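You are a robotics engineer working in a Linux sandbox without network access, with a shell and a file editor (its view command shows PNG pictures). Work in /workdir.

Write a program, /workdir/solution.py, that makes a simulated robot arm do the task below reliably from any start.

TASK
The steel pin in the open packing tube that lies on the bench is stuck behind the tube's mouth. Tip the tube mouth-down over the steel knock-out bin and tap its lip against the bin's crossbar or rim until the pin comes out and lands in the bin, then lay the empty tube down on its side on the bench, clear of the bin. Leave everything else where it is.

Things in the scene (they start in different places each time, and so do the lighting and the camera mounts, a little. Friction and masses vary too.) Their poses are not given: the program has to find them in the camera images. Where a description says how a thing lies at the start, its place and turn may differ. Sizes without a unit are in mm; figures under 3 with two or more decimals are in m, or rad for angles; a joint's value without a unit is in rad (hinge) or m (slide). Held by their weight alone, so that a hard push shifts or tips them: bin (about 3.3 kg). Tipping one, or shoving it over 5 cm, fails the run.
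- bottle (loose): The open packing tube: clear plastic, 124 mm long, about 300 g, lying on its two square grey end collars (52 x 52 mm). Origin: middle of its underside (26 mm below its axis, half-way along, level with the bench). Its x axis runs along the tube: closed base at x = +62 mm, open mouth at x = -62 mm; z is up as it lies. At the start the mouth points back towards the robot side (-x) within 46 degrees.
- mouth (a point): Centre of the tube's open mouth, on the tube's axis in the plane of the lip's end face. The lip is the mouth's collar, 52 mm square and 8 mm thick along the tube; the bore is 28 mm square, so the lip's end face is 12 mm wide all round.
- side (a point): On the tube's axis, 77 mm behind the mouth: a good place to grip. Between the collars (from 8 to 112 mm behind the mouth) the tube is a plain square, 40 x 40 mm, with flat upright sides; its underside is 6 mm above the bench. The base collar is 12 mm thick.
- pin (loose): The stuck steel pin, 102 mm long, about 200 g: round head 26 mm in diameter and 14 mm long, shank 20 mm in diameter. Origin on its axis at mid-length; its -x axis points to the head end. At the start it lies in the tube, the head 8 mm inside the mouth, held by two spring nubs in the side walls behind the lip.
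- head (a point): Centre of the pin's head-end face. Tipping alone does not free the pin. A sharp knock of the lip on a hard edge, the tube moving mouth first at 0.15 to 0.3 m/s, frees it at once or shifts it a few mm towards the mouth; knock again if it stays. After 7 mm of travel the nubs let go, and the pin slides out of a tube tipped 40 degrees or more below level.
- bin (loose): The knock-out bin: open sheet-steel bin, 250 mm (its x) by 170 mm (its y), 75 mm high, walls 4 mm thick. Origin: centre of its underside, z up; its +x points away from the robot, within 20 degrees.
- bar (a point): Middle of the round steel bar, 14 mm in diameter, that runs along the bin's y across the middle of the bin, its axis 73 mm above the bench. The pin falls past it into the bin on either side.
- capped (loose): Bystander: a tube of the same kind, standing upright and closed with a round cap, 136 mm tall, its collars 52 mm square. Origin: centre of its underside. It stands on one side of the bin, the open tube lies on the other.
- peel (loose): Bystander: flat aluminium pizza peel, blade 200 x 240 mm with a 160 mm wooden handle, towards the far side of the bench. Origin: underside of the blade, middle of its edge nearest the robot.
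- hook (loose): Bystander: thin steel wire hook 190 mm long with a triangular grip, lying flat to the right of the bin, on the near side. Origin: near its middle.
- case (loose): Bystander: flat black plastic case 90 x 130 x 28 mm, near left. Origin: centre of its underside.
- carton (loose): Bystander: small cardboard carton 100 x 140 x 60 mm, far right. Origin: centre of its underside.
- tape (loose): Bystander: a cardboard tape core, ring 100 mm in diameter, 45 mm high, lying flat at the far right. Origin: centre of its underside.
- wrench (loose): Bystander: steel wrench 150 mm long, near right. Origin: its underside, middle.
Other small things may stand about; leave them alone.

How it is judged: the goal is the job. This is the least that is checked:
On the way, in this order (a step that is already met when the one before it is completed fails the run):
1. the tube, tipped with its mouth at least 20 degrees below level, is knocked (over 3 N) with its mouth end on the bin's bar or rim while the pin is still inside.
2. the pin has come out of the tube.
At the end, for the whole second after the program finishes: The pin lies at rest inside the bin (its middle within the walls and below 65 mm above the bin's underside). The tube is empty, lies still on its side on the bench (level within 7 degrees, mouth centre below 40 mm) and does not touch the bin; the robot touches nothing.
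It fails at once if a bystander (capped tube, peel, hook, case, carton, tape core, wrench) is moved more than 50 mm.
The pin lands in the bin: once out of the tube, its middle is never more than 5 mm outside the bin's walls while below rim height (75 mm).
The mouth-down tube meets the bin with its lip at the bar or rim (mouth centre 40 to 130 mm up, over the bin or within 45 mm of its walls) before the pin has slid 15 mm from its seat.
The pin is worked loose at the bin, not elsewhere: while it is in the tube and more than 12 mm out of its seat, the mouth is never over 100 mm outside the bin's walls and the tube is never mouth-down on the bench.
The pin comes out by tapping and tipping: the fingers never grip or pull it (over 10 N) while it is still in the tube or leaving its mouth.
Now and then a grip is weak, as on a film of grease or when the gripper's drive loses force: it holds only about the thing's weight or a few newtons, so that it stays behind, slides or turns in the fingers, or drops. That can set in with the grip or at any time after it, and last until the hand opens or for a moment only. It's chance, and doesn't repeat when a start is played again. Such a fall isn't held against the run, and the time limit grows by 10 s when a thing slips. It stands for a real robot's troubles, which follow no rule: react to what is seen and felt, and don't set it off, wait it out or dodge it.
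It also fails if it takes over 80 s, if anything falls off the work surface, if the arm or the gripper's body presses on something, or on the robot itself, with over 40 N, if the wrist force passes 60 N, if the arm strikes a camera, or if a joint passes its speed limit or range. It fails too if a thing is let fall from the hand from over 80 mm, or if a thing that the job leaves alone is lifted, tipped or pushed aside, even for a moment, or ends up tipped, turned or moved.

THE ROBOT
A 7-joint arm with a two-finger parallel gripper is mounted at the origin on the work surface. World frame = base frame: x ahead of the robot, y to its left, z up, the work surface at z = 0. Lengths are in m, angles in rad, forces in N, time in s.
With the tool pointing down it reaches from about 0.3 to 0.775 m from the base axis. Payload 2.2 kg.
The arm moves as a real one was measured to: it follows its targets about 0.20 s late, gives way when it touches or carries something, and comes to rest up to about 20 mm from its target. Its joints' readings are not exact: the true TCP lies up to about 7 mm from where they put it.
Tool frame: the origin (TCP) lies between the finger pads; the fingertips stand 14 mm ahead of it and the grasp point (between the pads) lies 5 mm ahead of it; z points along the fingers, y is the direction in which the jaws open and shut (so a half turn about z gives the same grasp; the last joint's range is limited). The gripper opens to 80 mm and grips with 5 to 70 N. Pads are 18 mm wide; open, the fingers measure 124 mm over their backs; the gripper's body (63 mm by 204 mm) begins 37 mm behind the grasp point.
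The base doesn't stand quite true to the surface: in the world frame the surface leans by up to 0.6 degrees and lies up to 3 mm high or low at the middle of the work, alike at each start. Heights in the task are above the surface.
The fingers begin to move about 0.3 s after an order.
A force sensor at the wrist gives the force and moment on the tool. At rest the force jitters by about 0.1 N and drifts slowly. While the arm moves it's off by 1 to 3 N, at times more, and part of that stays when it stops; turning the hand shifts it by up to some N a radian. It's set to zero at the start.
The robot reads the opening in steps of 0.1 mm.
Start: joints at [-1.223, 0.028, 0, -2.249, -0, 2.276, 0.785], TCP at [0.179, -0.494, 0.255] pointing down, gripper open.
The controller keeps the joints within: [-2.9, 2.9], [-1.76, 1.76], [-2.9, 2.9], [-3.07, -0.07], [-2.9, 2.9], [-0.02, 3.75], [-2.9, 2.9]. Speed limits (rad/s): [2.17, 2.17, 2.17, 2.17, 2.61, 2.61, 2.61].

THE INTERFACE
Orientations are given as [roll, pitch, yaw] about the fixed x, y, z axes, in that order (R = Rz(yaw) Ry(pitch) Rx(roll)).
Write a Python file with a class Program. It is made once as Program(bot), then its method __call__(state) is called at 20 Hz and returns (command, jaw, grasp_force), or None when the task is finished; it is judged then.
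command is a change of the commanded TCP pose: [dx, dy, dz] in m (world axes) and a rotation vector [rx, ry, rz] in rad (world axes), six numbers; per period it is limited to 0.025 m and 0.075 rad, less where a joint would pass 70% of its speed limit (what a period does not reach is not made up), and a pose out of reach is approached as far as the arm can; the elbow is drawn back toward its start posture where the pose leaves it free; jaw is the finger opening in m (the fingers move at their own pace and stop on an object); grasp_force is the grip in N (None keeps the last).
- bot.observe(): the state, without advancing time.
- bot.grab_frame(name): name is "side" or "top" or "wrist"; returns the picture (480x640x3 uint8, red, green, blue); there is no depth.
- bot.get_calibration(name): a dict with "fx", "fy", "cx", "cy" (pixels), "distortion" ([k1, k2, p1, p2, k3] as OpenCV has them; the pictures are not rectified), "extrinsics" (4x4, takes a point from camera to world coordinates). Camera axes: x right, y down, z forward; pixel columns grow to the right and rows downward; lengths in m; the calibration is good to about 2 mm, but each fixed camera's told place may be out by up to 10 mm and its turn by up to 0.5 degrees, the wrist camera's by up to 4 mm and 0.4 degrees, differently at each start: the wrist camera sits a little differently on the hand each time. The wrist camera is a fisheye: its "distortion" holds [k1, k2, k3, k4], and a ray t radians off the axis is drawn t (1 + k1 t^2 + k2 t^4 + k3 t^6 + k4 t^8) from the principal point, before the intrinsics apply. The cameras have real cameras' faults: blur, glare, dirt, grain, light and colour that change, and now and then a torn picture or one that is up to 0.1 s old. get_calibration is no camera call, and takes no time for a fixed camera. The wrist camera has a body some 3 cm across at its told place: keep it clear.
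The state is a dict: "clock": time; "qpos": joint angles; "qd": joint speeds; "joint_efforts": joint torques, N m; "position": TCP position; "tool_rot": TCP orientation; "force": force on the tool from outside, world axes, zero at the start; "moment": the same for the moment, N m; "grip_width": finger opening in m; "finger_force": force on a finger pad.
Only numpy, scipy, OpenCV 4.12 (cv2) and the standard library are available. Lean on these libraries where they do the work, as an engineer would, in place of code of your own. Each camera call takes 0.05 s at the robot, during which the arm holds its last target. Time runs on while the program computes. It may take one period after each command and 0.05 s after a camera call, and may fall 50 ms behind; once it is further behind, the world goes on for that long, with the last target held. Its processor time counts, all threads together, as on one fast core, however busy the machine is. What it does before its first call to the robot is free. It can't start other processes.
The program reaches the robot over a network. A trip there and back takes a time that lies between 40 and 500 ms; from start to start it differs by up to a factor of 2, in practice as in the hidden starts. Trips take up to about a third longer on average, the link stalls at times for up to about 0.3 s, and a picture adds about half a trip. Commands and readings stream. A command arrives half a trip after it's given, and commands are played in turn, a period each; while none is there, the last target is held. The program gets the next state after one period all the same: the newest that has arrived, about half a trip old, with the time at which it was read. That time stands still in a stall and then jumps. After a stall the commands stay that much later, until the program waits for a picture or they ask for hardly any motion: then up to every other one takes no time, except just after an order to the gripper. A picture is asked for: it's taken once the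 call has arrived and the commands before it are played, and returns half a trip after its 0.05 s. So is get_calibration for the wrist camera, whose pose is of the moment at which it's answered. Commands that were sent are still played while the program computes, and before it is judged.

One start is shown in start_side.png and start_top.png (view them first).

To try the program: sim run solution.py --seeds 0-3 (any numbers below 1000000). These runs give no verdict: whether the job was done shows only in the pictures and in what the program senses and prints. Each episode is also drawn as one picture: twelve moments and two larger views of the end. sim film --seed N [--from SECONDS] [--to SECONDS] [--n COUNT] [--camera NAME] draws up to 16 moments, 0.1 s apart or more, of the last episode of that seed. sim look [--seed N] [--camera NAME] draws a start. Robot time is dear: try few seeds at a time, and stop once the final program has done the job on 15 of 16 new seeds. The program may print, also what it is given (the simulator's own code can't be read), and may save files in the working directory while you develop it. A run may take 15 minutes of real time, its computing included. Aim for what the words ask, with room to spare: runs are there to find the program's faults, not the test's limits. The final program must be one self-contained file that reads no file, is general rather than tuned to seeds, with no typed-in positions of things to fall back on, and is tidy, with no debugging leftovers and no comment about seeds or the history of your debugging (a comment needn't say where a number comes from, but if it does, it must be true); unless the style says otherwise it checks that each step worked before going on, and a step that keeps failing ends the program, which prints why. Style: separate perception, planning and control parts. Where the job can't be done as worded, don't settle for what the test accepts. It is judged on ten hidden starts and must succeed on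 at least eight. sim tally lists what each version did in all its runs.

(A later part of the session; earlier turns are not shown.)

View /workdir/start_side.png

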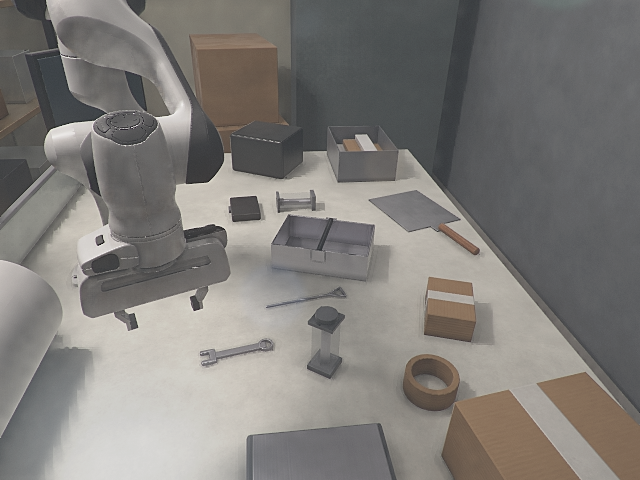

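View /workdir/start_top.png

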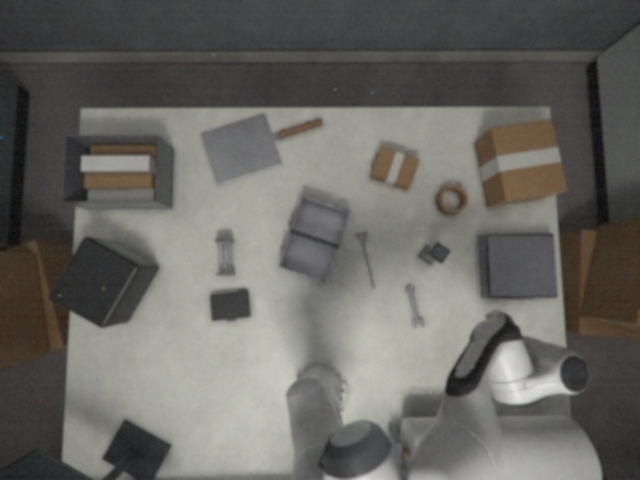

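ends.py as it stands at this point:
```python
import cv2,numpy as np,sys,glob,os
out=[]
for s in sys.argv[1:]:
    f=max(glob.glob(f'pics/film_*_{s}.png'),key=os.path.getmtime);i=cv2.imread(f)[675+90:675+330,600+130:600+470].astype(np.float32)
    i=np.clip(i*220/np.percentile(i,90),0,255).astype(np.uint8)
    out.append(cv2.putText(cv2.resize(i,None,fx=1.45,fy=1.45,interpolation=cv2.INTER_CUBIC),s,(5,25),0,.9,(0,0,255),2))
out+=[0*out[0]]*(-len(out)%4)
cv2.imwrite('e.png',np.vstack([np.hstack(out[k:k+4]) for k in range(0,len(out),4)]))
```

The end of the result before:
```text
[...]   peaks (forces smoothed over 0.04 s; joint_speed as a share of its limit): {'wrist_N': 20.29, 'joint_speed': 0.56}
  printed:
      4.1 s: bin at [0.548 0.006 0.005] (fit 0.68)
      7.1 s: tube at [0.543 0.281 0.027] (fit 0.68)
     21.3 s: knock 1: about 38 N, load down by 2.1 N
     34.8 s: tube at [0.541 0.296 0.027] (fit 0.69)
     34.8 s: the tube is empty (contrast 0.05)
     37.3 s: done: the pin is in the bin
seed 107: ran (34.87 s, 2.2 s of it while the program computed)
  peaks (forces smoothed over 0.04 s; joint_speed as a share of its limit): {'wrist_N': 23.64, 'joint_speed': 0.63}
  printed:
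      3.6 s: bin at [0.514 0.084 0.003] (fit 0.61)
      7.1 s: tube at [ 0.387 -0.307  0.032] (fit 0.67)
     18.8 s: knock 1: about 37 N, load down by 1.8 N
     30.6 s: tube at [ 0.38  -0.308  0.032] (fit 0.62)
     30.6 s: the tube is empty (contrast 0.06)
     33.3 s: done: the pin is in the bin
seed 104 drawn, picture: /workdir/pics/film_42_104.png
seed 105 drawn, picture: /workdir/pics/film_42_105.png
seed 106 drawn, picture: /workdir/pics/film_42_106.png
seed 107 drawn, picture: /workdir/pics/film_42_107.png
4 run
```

```bash
cd /workdir && sim run solution.py --seeds 108-111 2>&1 | tail -70
```

```text
seed 108: ran (38.27 s, 2.23 s of it while the program computed)
  peaks (forces smoothed over 0.04 s; joint_speed as a share of its limit): {'wrist_N': 23.22, 'joint_speed': 0.64}
  printed:
      3.9 s: bin at [0.497 0.092 0.001] (fit 0.69)
      7.2 s: tube at [ 0.397 -0.215  0.03 ] (fit 0.62)
     21.0 s: knock 1: about 29 N, load down by 2.1 N
     34.0 s: tube at [ 0.399 -0.217  0.031] (fit 0.69)
     34.0 s: the tube is empty (contrast 0.11)
     36.6 s: done: the pin is in the bin
seed 109: ran (39.76 s, 2.27 s of it while the program computed)
  peaks (forces smoothed over 0.04 s; joint_speed as a share of its limit): {'wrist_N': 23.78, 'joint_speed': 0.63}
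  printed:
      3.4 s: bin at [ 0.554 -0.056  0.004] (fit 0.66)
      6.8 s: tube at [0.401 0.335 0.027] (fit 0.63)
     19.4 s: knock 1: about 48 N, load down by 0.0 N
     22.6 s: knock 2: about 31 N, load down by 1.7 N
     35.4 s: tube at [0.394 0.334 0.026] (fit 0.69)
     35.4 s: the tube is empty (contrast 0.06)
     38.2 s: done: the pin is in the bin
seed 110: ran (37.32 s, 2.19 s of it while the program computed)
  peaks (forces smoothed over 0.04 s; joint_speed as a share of its limit): {'wrist_N': 19.62, 'joint_speed': 0.54}
  printed:
      3.9 s: bin at [0.699 0.058 0.006] (fit 0.67)
      7.0 s: tube at [0.573 0.393 0.028] (fit 0.50)
     20.3 s: knock 1: about 44 N, load down by 2.4 N
     33.1 s: tube at [0.565 0.382 0.027] (fit 0.66)
     33.1 s: the tube is empty (contrast 0.05)
     35.7 s: done: the pin is in the bin
seed 111: ran (39.23 s, 2.17 s of it while the program computed)
  peaks (forces smoothed over 0.04 s; joint_speed as a share of its limit): {'wrist_N': 23.56, 'joint_speed': 0.61}
  printed:
      3.6 s: bin at [ 0.582 -0.085  0.004] (fit 0.65)
      7.3 s: tube at [0.363 0.313 0.027] (fit 0.64)
     20.7 s: knock 1: about 45 N, load down by 1.8 N
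     34.6 s: tube at [0.355 0.31  0.027] (fit 0.70)
     34.6 s: the tube is empty (contrast 0.07)
     37.6 s: done: the pin is in the bin
seed 108 drawn, picture: /workdir/pics/film_46_108.png
seed 109 drawn, picture: /workdir/pics/film_46_109.png
seed 110 drawn, picture: /workdir/pics/film_46_110.png
seed 111 drawn, picture: /workdir/pics/film_46_111.png
4 run
```

```bash
cd /workdir && sim run solution.py --seeds 112-115 2>&1 | tail -70
```

```text
seed 112: ran (42.83 s, 2.23 s of it while the program computed)
  peaks (forces smoothed over 0.04 s; joint_speed as a share of its limit): {'wrist_N': 21.1, 'joint_speed': 0.62}
  printed:
      3.6 s: bin at [0.507 0.021 0.005] (fit 0.69)
      6.8 s: tube at [0.409 0.336 0.027] (fit 0.62)
     21.2 s: knock 1: about 25 N, load down by -0.0 N
     24.5 s: knock 2: about 49 N, load down by 2.3 N
     38.5 s: tube at [0.406 0.35  0.027] (fit 0.71)
     38.5 s: the tube is empty (contrast 0.15)
     41.2 s: done: the pin is in the bin
seed 113: ran (35.95 s, 2.17 s of it while the program computed)
  peaks (forces smoothed over 0.04 s; joint_speed as a share of its limit): {'wrist_N': 22.16, 'joint_speed': 0.7}
  printed:
      3.4 s: bin at [ 0.535 -0.084  0.005] (fit 0.64)
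      6.2 s: tube at [ 0.471 -0.269  0.033] (fit 0.65)
     19.6 s: knock 1: about 49 N, load down by 1.9 N
     32.1 s: tube at [ 0.467 -0.283  0.032] (fit 0.64)
     32.1 s: the tube is empty (contrast 0.11)
     34.4 s: done: the pin is in the bin
seed 114: ran (37.03 s, 2.21 s of it while the program computed)
  peaks (forces smoothed over 0.04 s; joint_speed as a share of its limit): {'wrist_N': 24.47, 'joint_speed': 0.54}
  printed:
      3.4 s: bin at [ 0.605 -0.068  0.002] (fit 0.67)
      6.8 s: tube at [0.57  0.317 0.024] (fit 0.65)
     19.4 s: knock 1: about 29 N, load down by 2.2 N
     32.6 s: tube at [0.573 0.328 0.023] (fit 0.72)
     32.6 s: the tube is empty (contrast 0.12)
     35.5 s: done: the pin is in the bin
seed 115: ran (35.56 s, 2.17 s of it while the program computed)
  peaks (forces smoothed over 0.04 s; joint_speed as a share of its limit): {'wrist_N': 21.17, 'joint_speed': 0.45}
  printed:
      3.4 s: bin at [ 0.688 -0.105  0.   ] (fit 0.68)
      6.5 s: tube at [ 0.501 -0.386  0.028] (fit 0.58)
     18.9 s: knock 1: about 30 N, load down by 1.9 N
     31.5 s: tube at [ 0.504 -0.384  0.028] (fit 0.65)
     31.5 s: the tube is empty (contrast 0.12)
     34.0 s: done: the pin is in the bin
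seed 112 drawn, picture: /workdir/pics/film_50_112.png
seed 113 drawn, picture: /workdir/pics/film_50_113.png
seed 114 drawn, picture: /workdir/pics/film_50_114.png
seed 115 drawn, picture: /workdir/pics/film_50_115.png
4 run
```

```bash
cd /workdir && sim run solution.py --seeds 116-119 2>&1 | tail -70
```

```text
seed 116: ran (37.39 s, 2.21 s of it while the program computed)
  peaks (forces smoothed over 0.04 s; joint_speed as a share of its limit): {'wrist_N': 25.02, 'joint_speed': 0.46}
  printed:
      3.7 s: bin at [0.624 0.018 0.003] (fit 0.67)
      7.0 s: tube at [ 0.534 -0.308  0.032] (fit 0.66)
     20.1 s: knock 1: about 40 N, load down by 2.0 N
     33.2 s: tube at [ 0.524 -0.305  0.03 ] (fit 0.68)
     33.2 s: the tube is empty (contrast 0.06)
     35.8 s: done: the pin is in the bin
seed 117: ran (43.23 s, 2.23 s of it while the program computed)
  peaks (forces smoothed over 0.04 s; joint_speed as a share of its limit): {'wrist_N': 21.54, 'joint_speed': 0.48}
  printed:
      3.5 s: bin at [ 0.705 -0.154  0.002] (fit 0.69)
      6.7 s: tube at [ 0.395 -0.338  0.029] (fit 0.65)
     11.3 s: poor grip: the fingers closed to 40 mm with 22 N
     22.9 s: knock 1: about 27 N, load down by 0.0 N
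     26.1 s: knock 2: about 28 N, load down by 2.3 N
     39.1 s: tube at [ 0.395 -0.347  0.028] (fit 0.66)
     39.1 s: the tube is empty (contrast 0.14)
     41.7 s: done: the pin is in the bin
seed 118: ran (44.07 s, 2.26 s of it while the program computed)
  peaks (forces smoothed over 0.04 s; joint_speed as a share of its limit): {'wrist_N': 21.48, 'joint_speed': 0.62}
  printed:
      3.8 s: bin at [ 0.639 -0.019  0.002] (fit 0.71)
      7.3 s: tube at [ 0.381 -0.289  0.032] (fit 0.61)
     12.2 s: poor grip: the fingers closed to 40 mm with 23 N
     23.7 s: knock 1: about 51 N, load down by -0.1 N
     27.0 s: knock 2: about 27 N, load down by 1.7 N
     39.7 s: tube at [ 0.377 -0.28   0.032] (fit 0.64)
     39.7 s: the tube is empty (contrast 0.08)
     42.5 s: done: the pin is in the bin
seed 119: ran (37.52 s, 2.07 s of it while the program computed)
  peaks (forces smoothed over 0.04 s; joint_speed as a share of its limit): {'wrist_N': 20.87, 'joint_speed': 0.6}
  printed:
      3.6 s: bin at [ 0.691 -0.076  0.006] (fit 0.61)
      6.9 s: tube at [0.447 0.28  0.028] (fit 0.59)
     19.9 s: knock 1: about 35 N, load down by 2.1 N
     33.2 s: tube at [0.442 0.287 0.029] (fit 0.58)
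     33.2 s: the tube is empty (contrast 0.08)
     36.0 s: done: the pin is in the bin
seed 116 drawn, picture: /workdir/pics/film_54_116.png
seed 117 drawn, picture: /workdir/pics/film_54_117.png
seed 118 drawn, picture: /workdir/pics/film_54_118.png
seed 119 drawn, picture: /workdir/pics/film_54_119.png
4 run
```

```bash
cd /workdir && md5sum solution.py && sim tally | tail -6 && python3 - <<'E'
import cv2,numpy as np,glob,os
for name,seeds in (('e1.png',range(104,112)),('e2.png',range(112,120))):
    out=[]
    for s in seeds:
        f=max(glob.glob(f'pics/film_*_{s}.png'),key=os.path.getmtime);i=cv2.imread(f)[675+80:675+330,60:540].astype(np.float32)
        i=np.clip(i*220/np.percentile(i,90),0,255).astype(np.uint8)
        out.append(cv2.putText(cv2.resize(i,None,fx=1.6,fy=1.6,interpolation=cv2.INTER_CUBIC),str(s),(5,25),0,.9,(0,0,255),2))
    cv2.imwrite(name,np.vstack([np.hstack(out[k:k+2]) for k in range(0,8,2)]))
E
```

View /workdir/e1.png

View /workdir/e2.png

```text
073c6bac88ffe20ed979c86f9d045641  solution.py
version 15, dev.py: 1 runs, on seeds 15; peak wrist force 20 N, highest fall 33 mm, largest shift of a thing to be left alone 0 mm
version 16, dev.py: 1 runs, on seeds 23; peak wrist force 20 N, highest fall 44 mm, largest shift of a thing to be left alone 0 mm
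version 17, dev.py: 1 runs, on seeds 24; peak wrist force 23 N, highest fall 45 mm, largest shift of a thing to be left alone 0 mm
version 18, solution.py: 4 runs, on seeds 100-103; peak wrist force 24 N, highest fall 45 mm, largest shift of a thing to be left alone 0 mm
version 19, dev.py: 1 runs, on seeds 101; peak wrist force 23 N, highest fall 30 mm, largest shift of a thing to be left alone 0 mm
version 20, solution.py as it stands: 16 runs, on seeds 104-119; peak wrist force 25 N, highest fall 43 mm, largest shift of a thing to be left alone 0 mm
```

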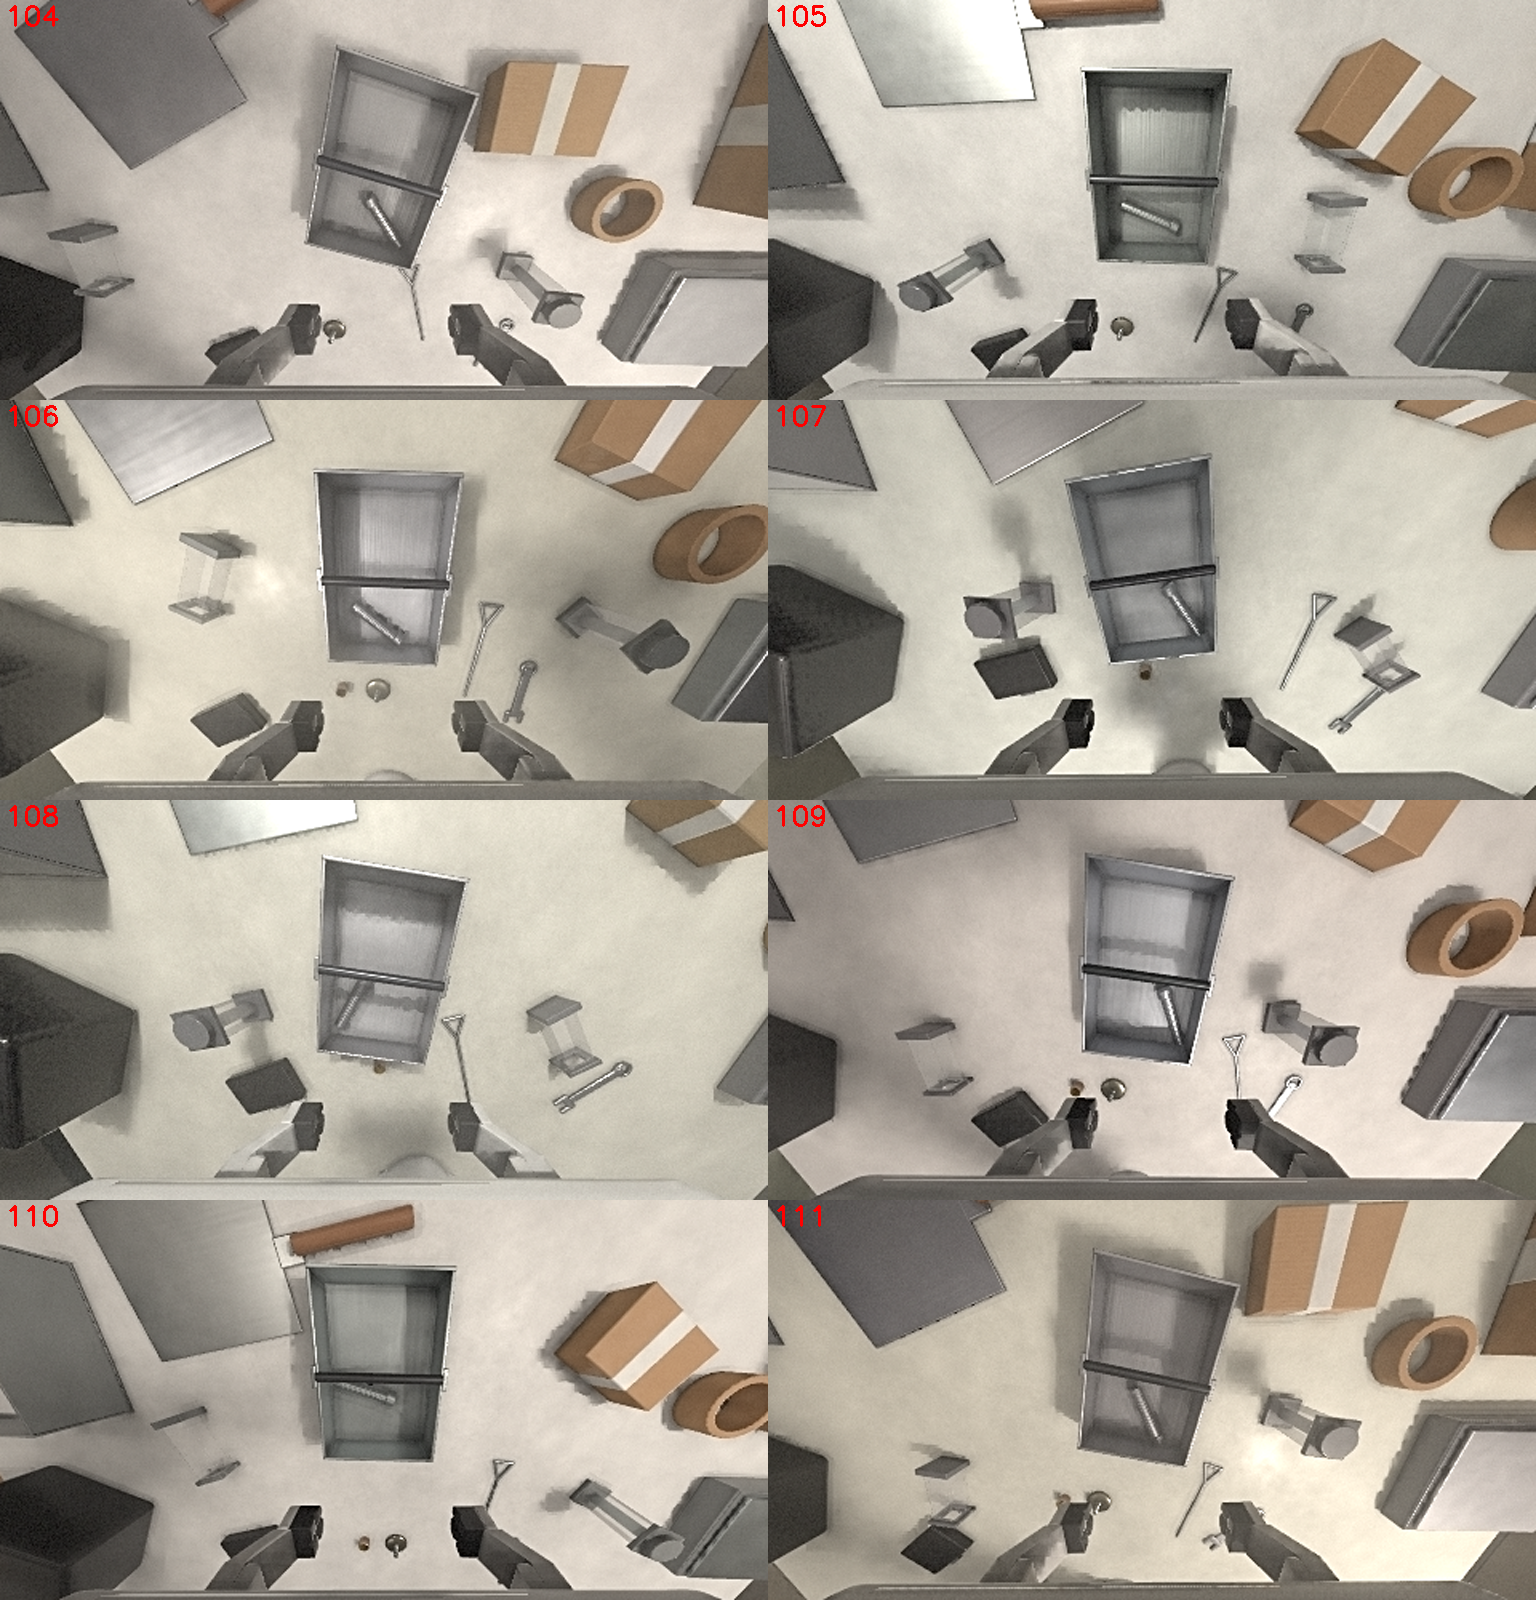

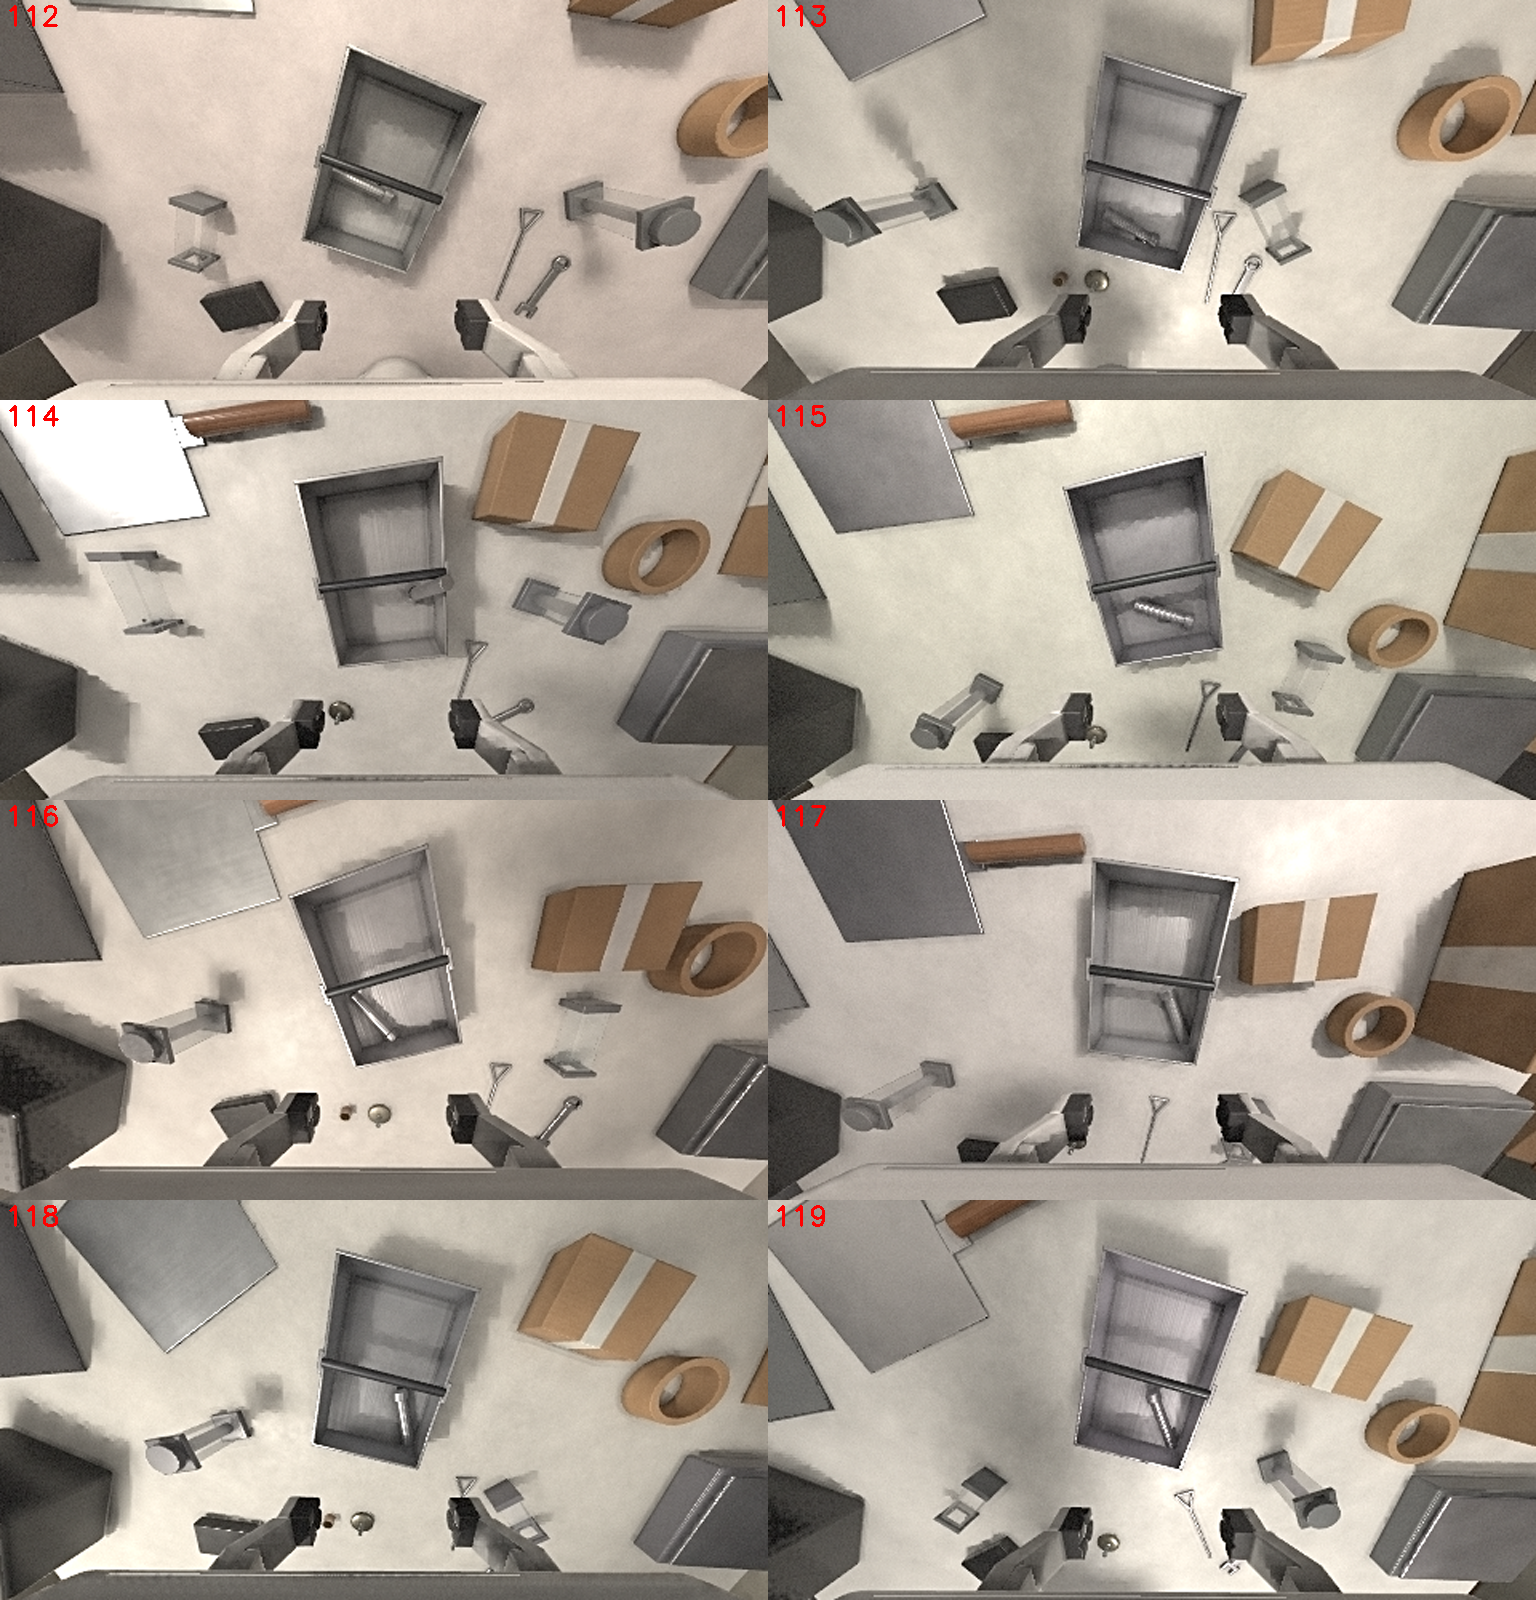

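```bash
cd /workdir && sim film --seed 114 --from 35.5 --to 37 --n 2 --camera side; sim film --seed 117 --from 42 --to 43.2 --n 2 --camera side; ls -t pics | head -3
```

```text
picture: /workdir/pics/part_6_114.png
picture: /workdir/pics/part_7_117.png
part_7_117.png
part_6_114.png
film_54_119.png
```

View /workdir/pics/part_6_114.png

View /workdir/pics/part_7_117.png

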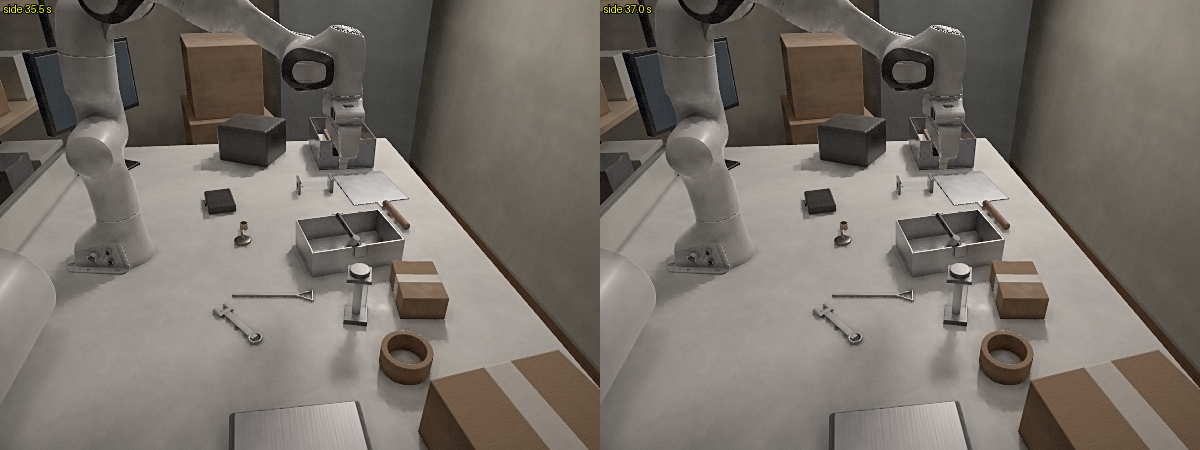

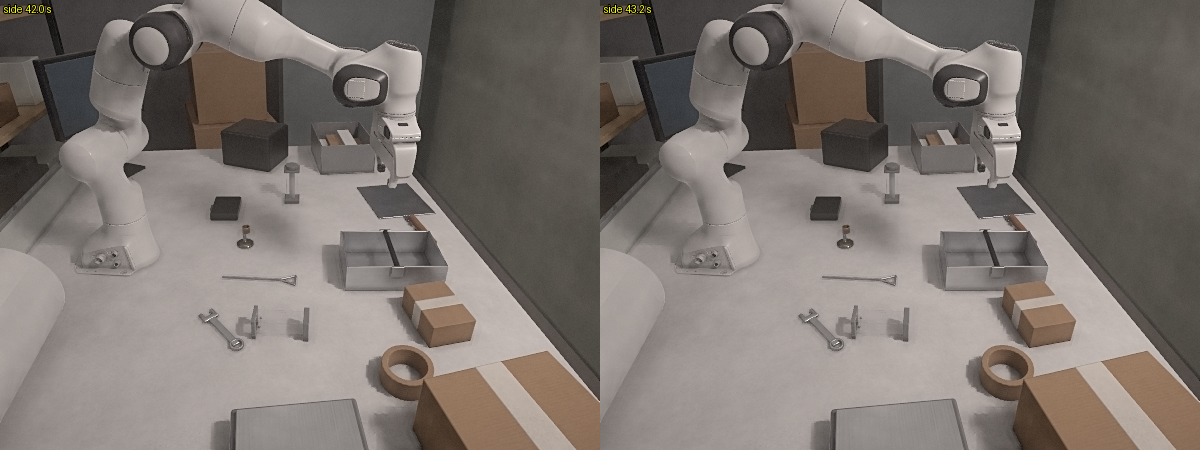

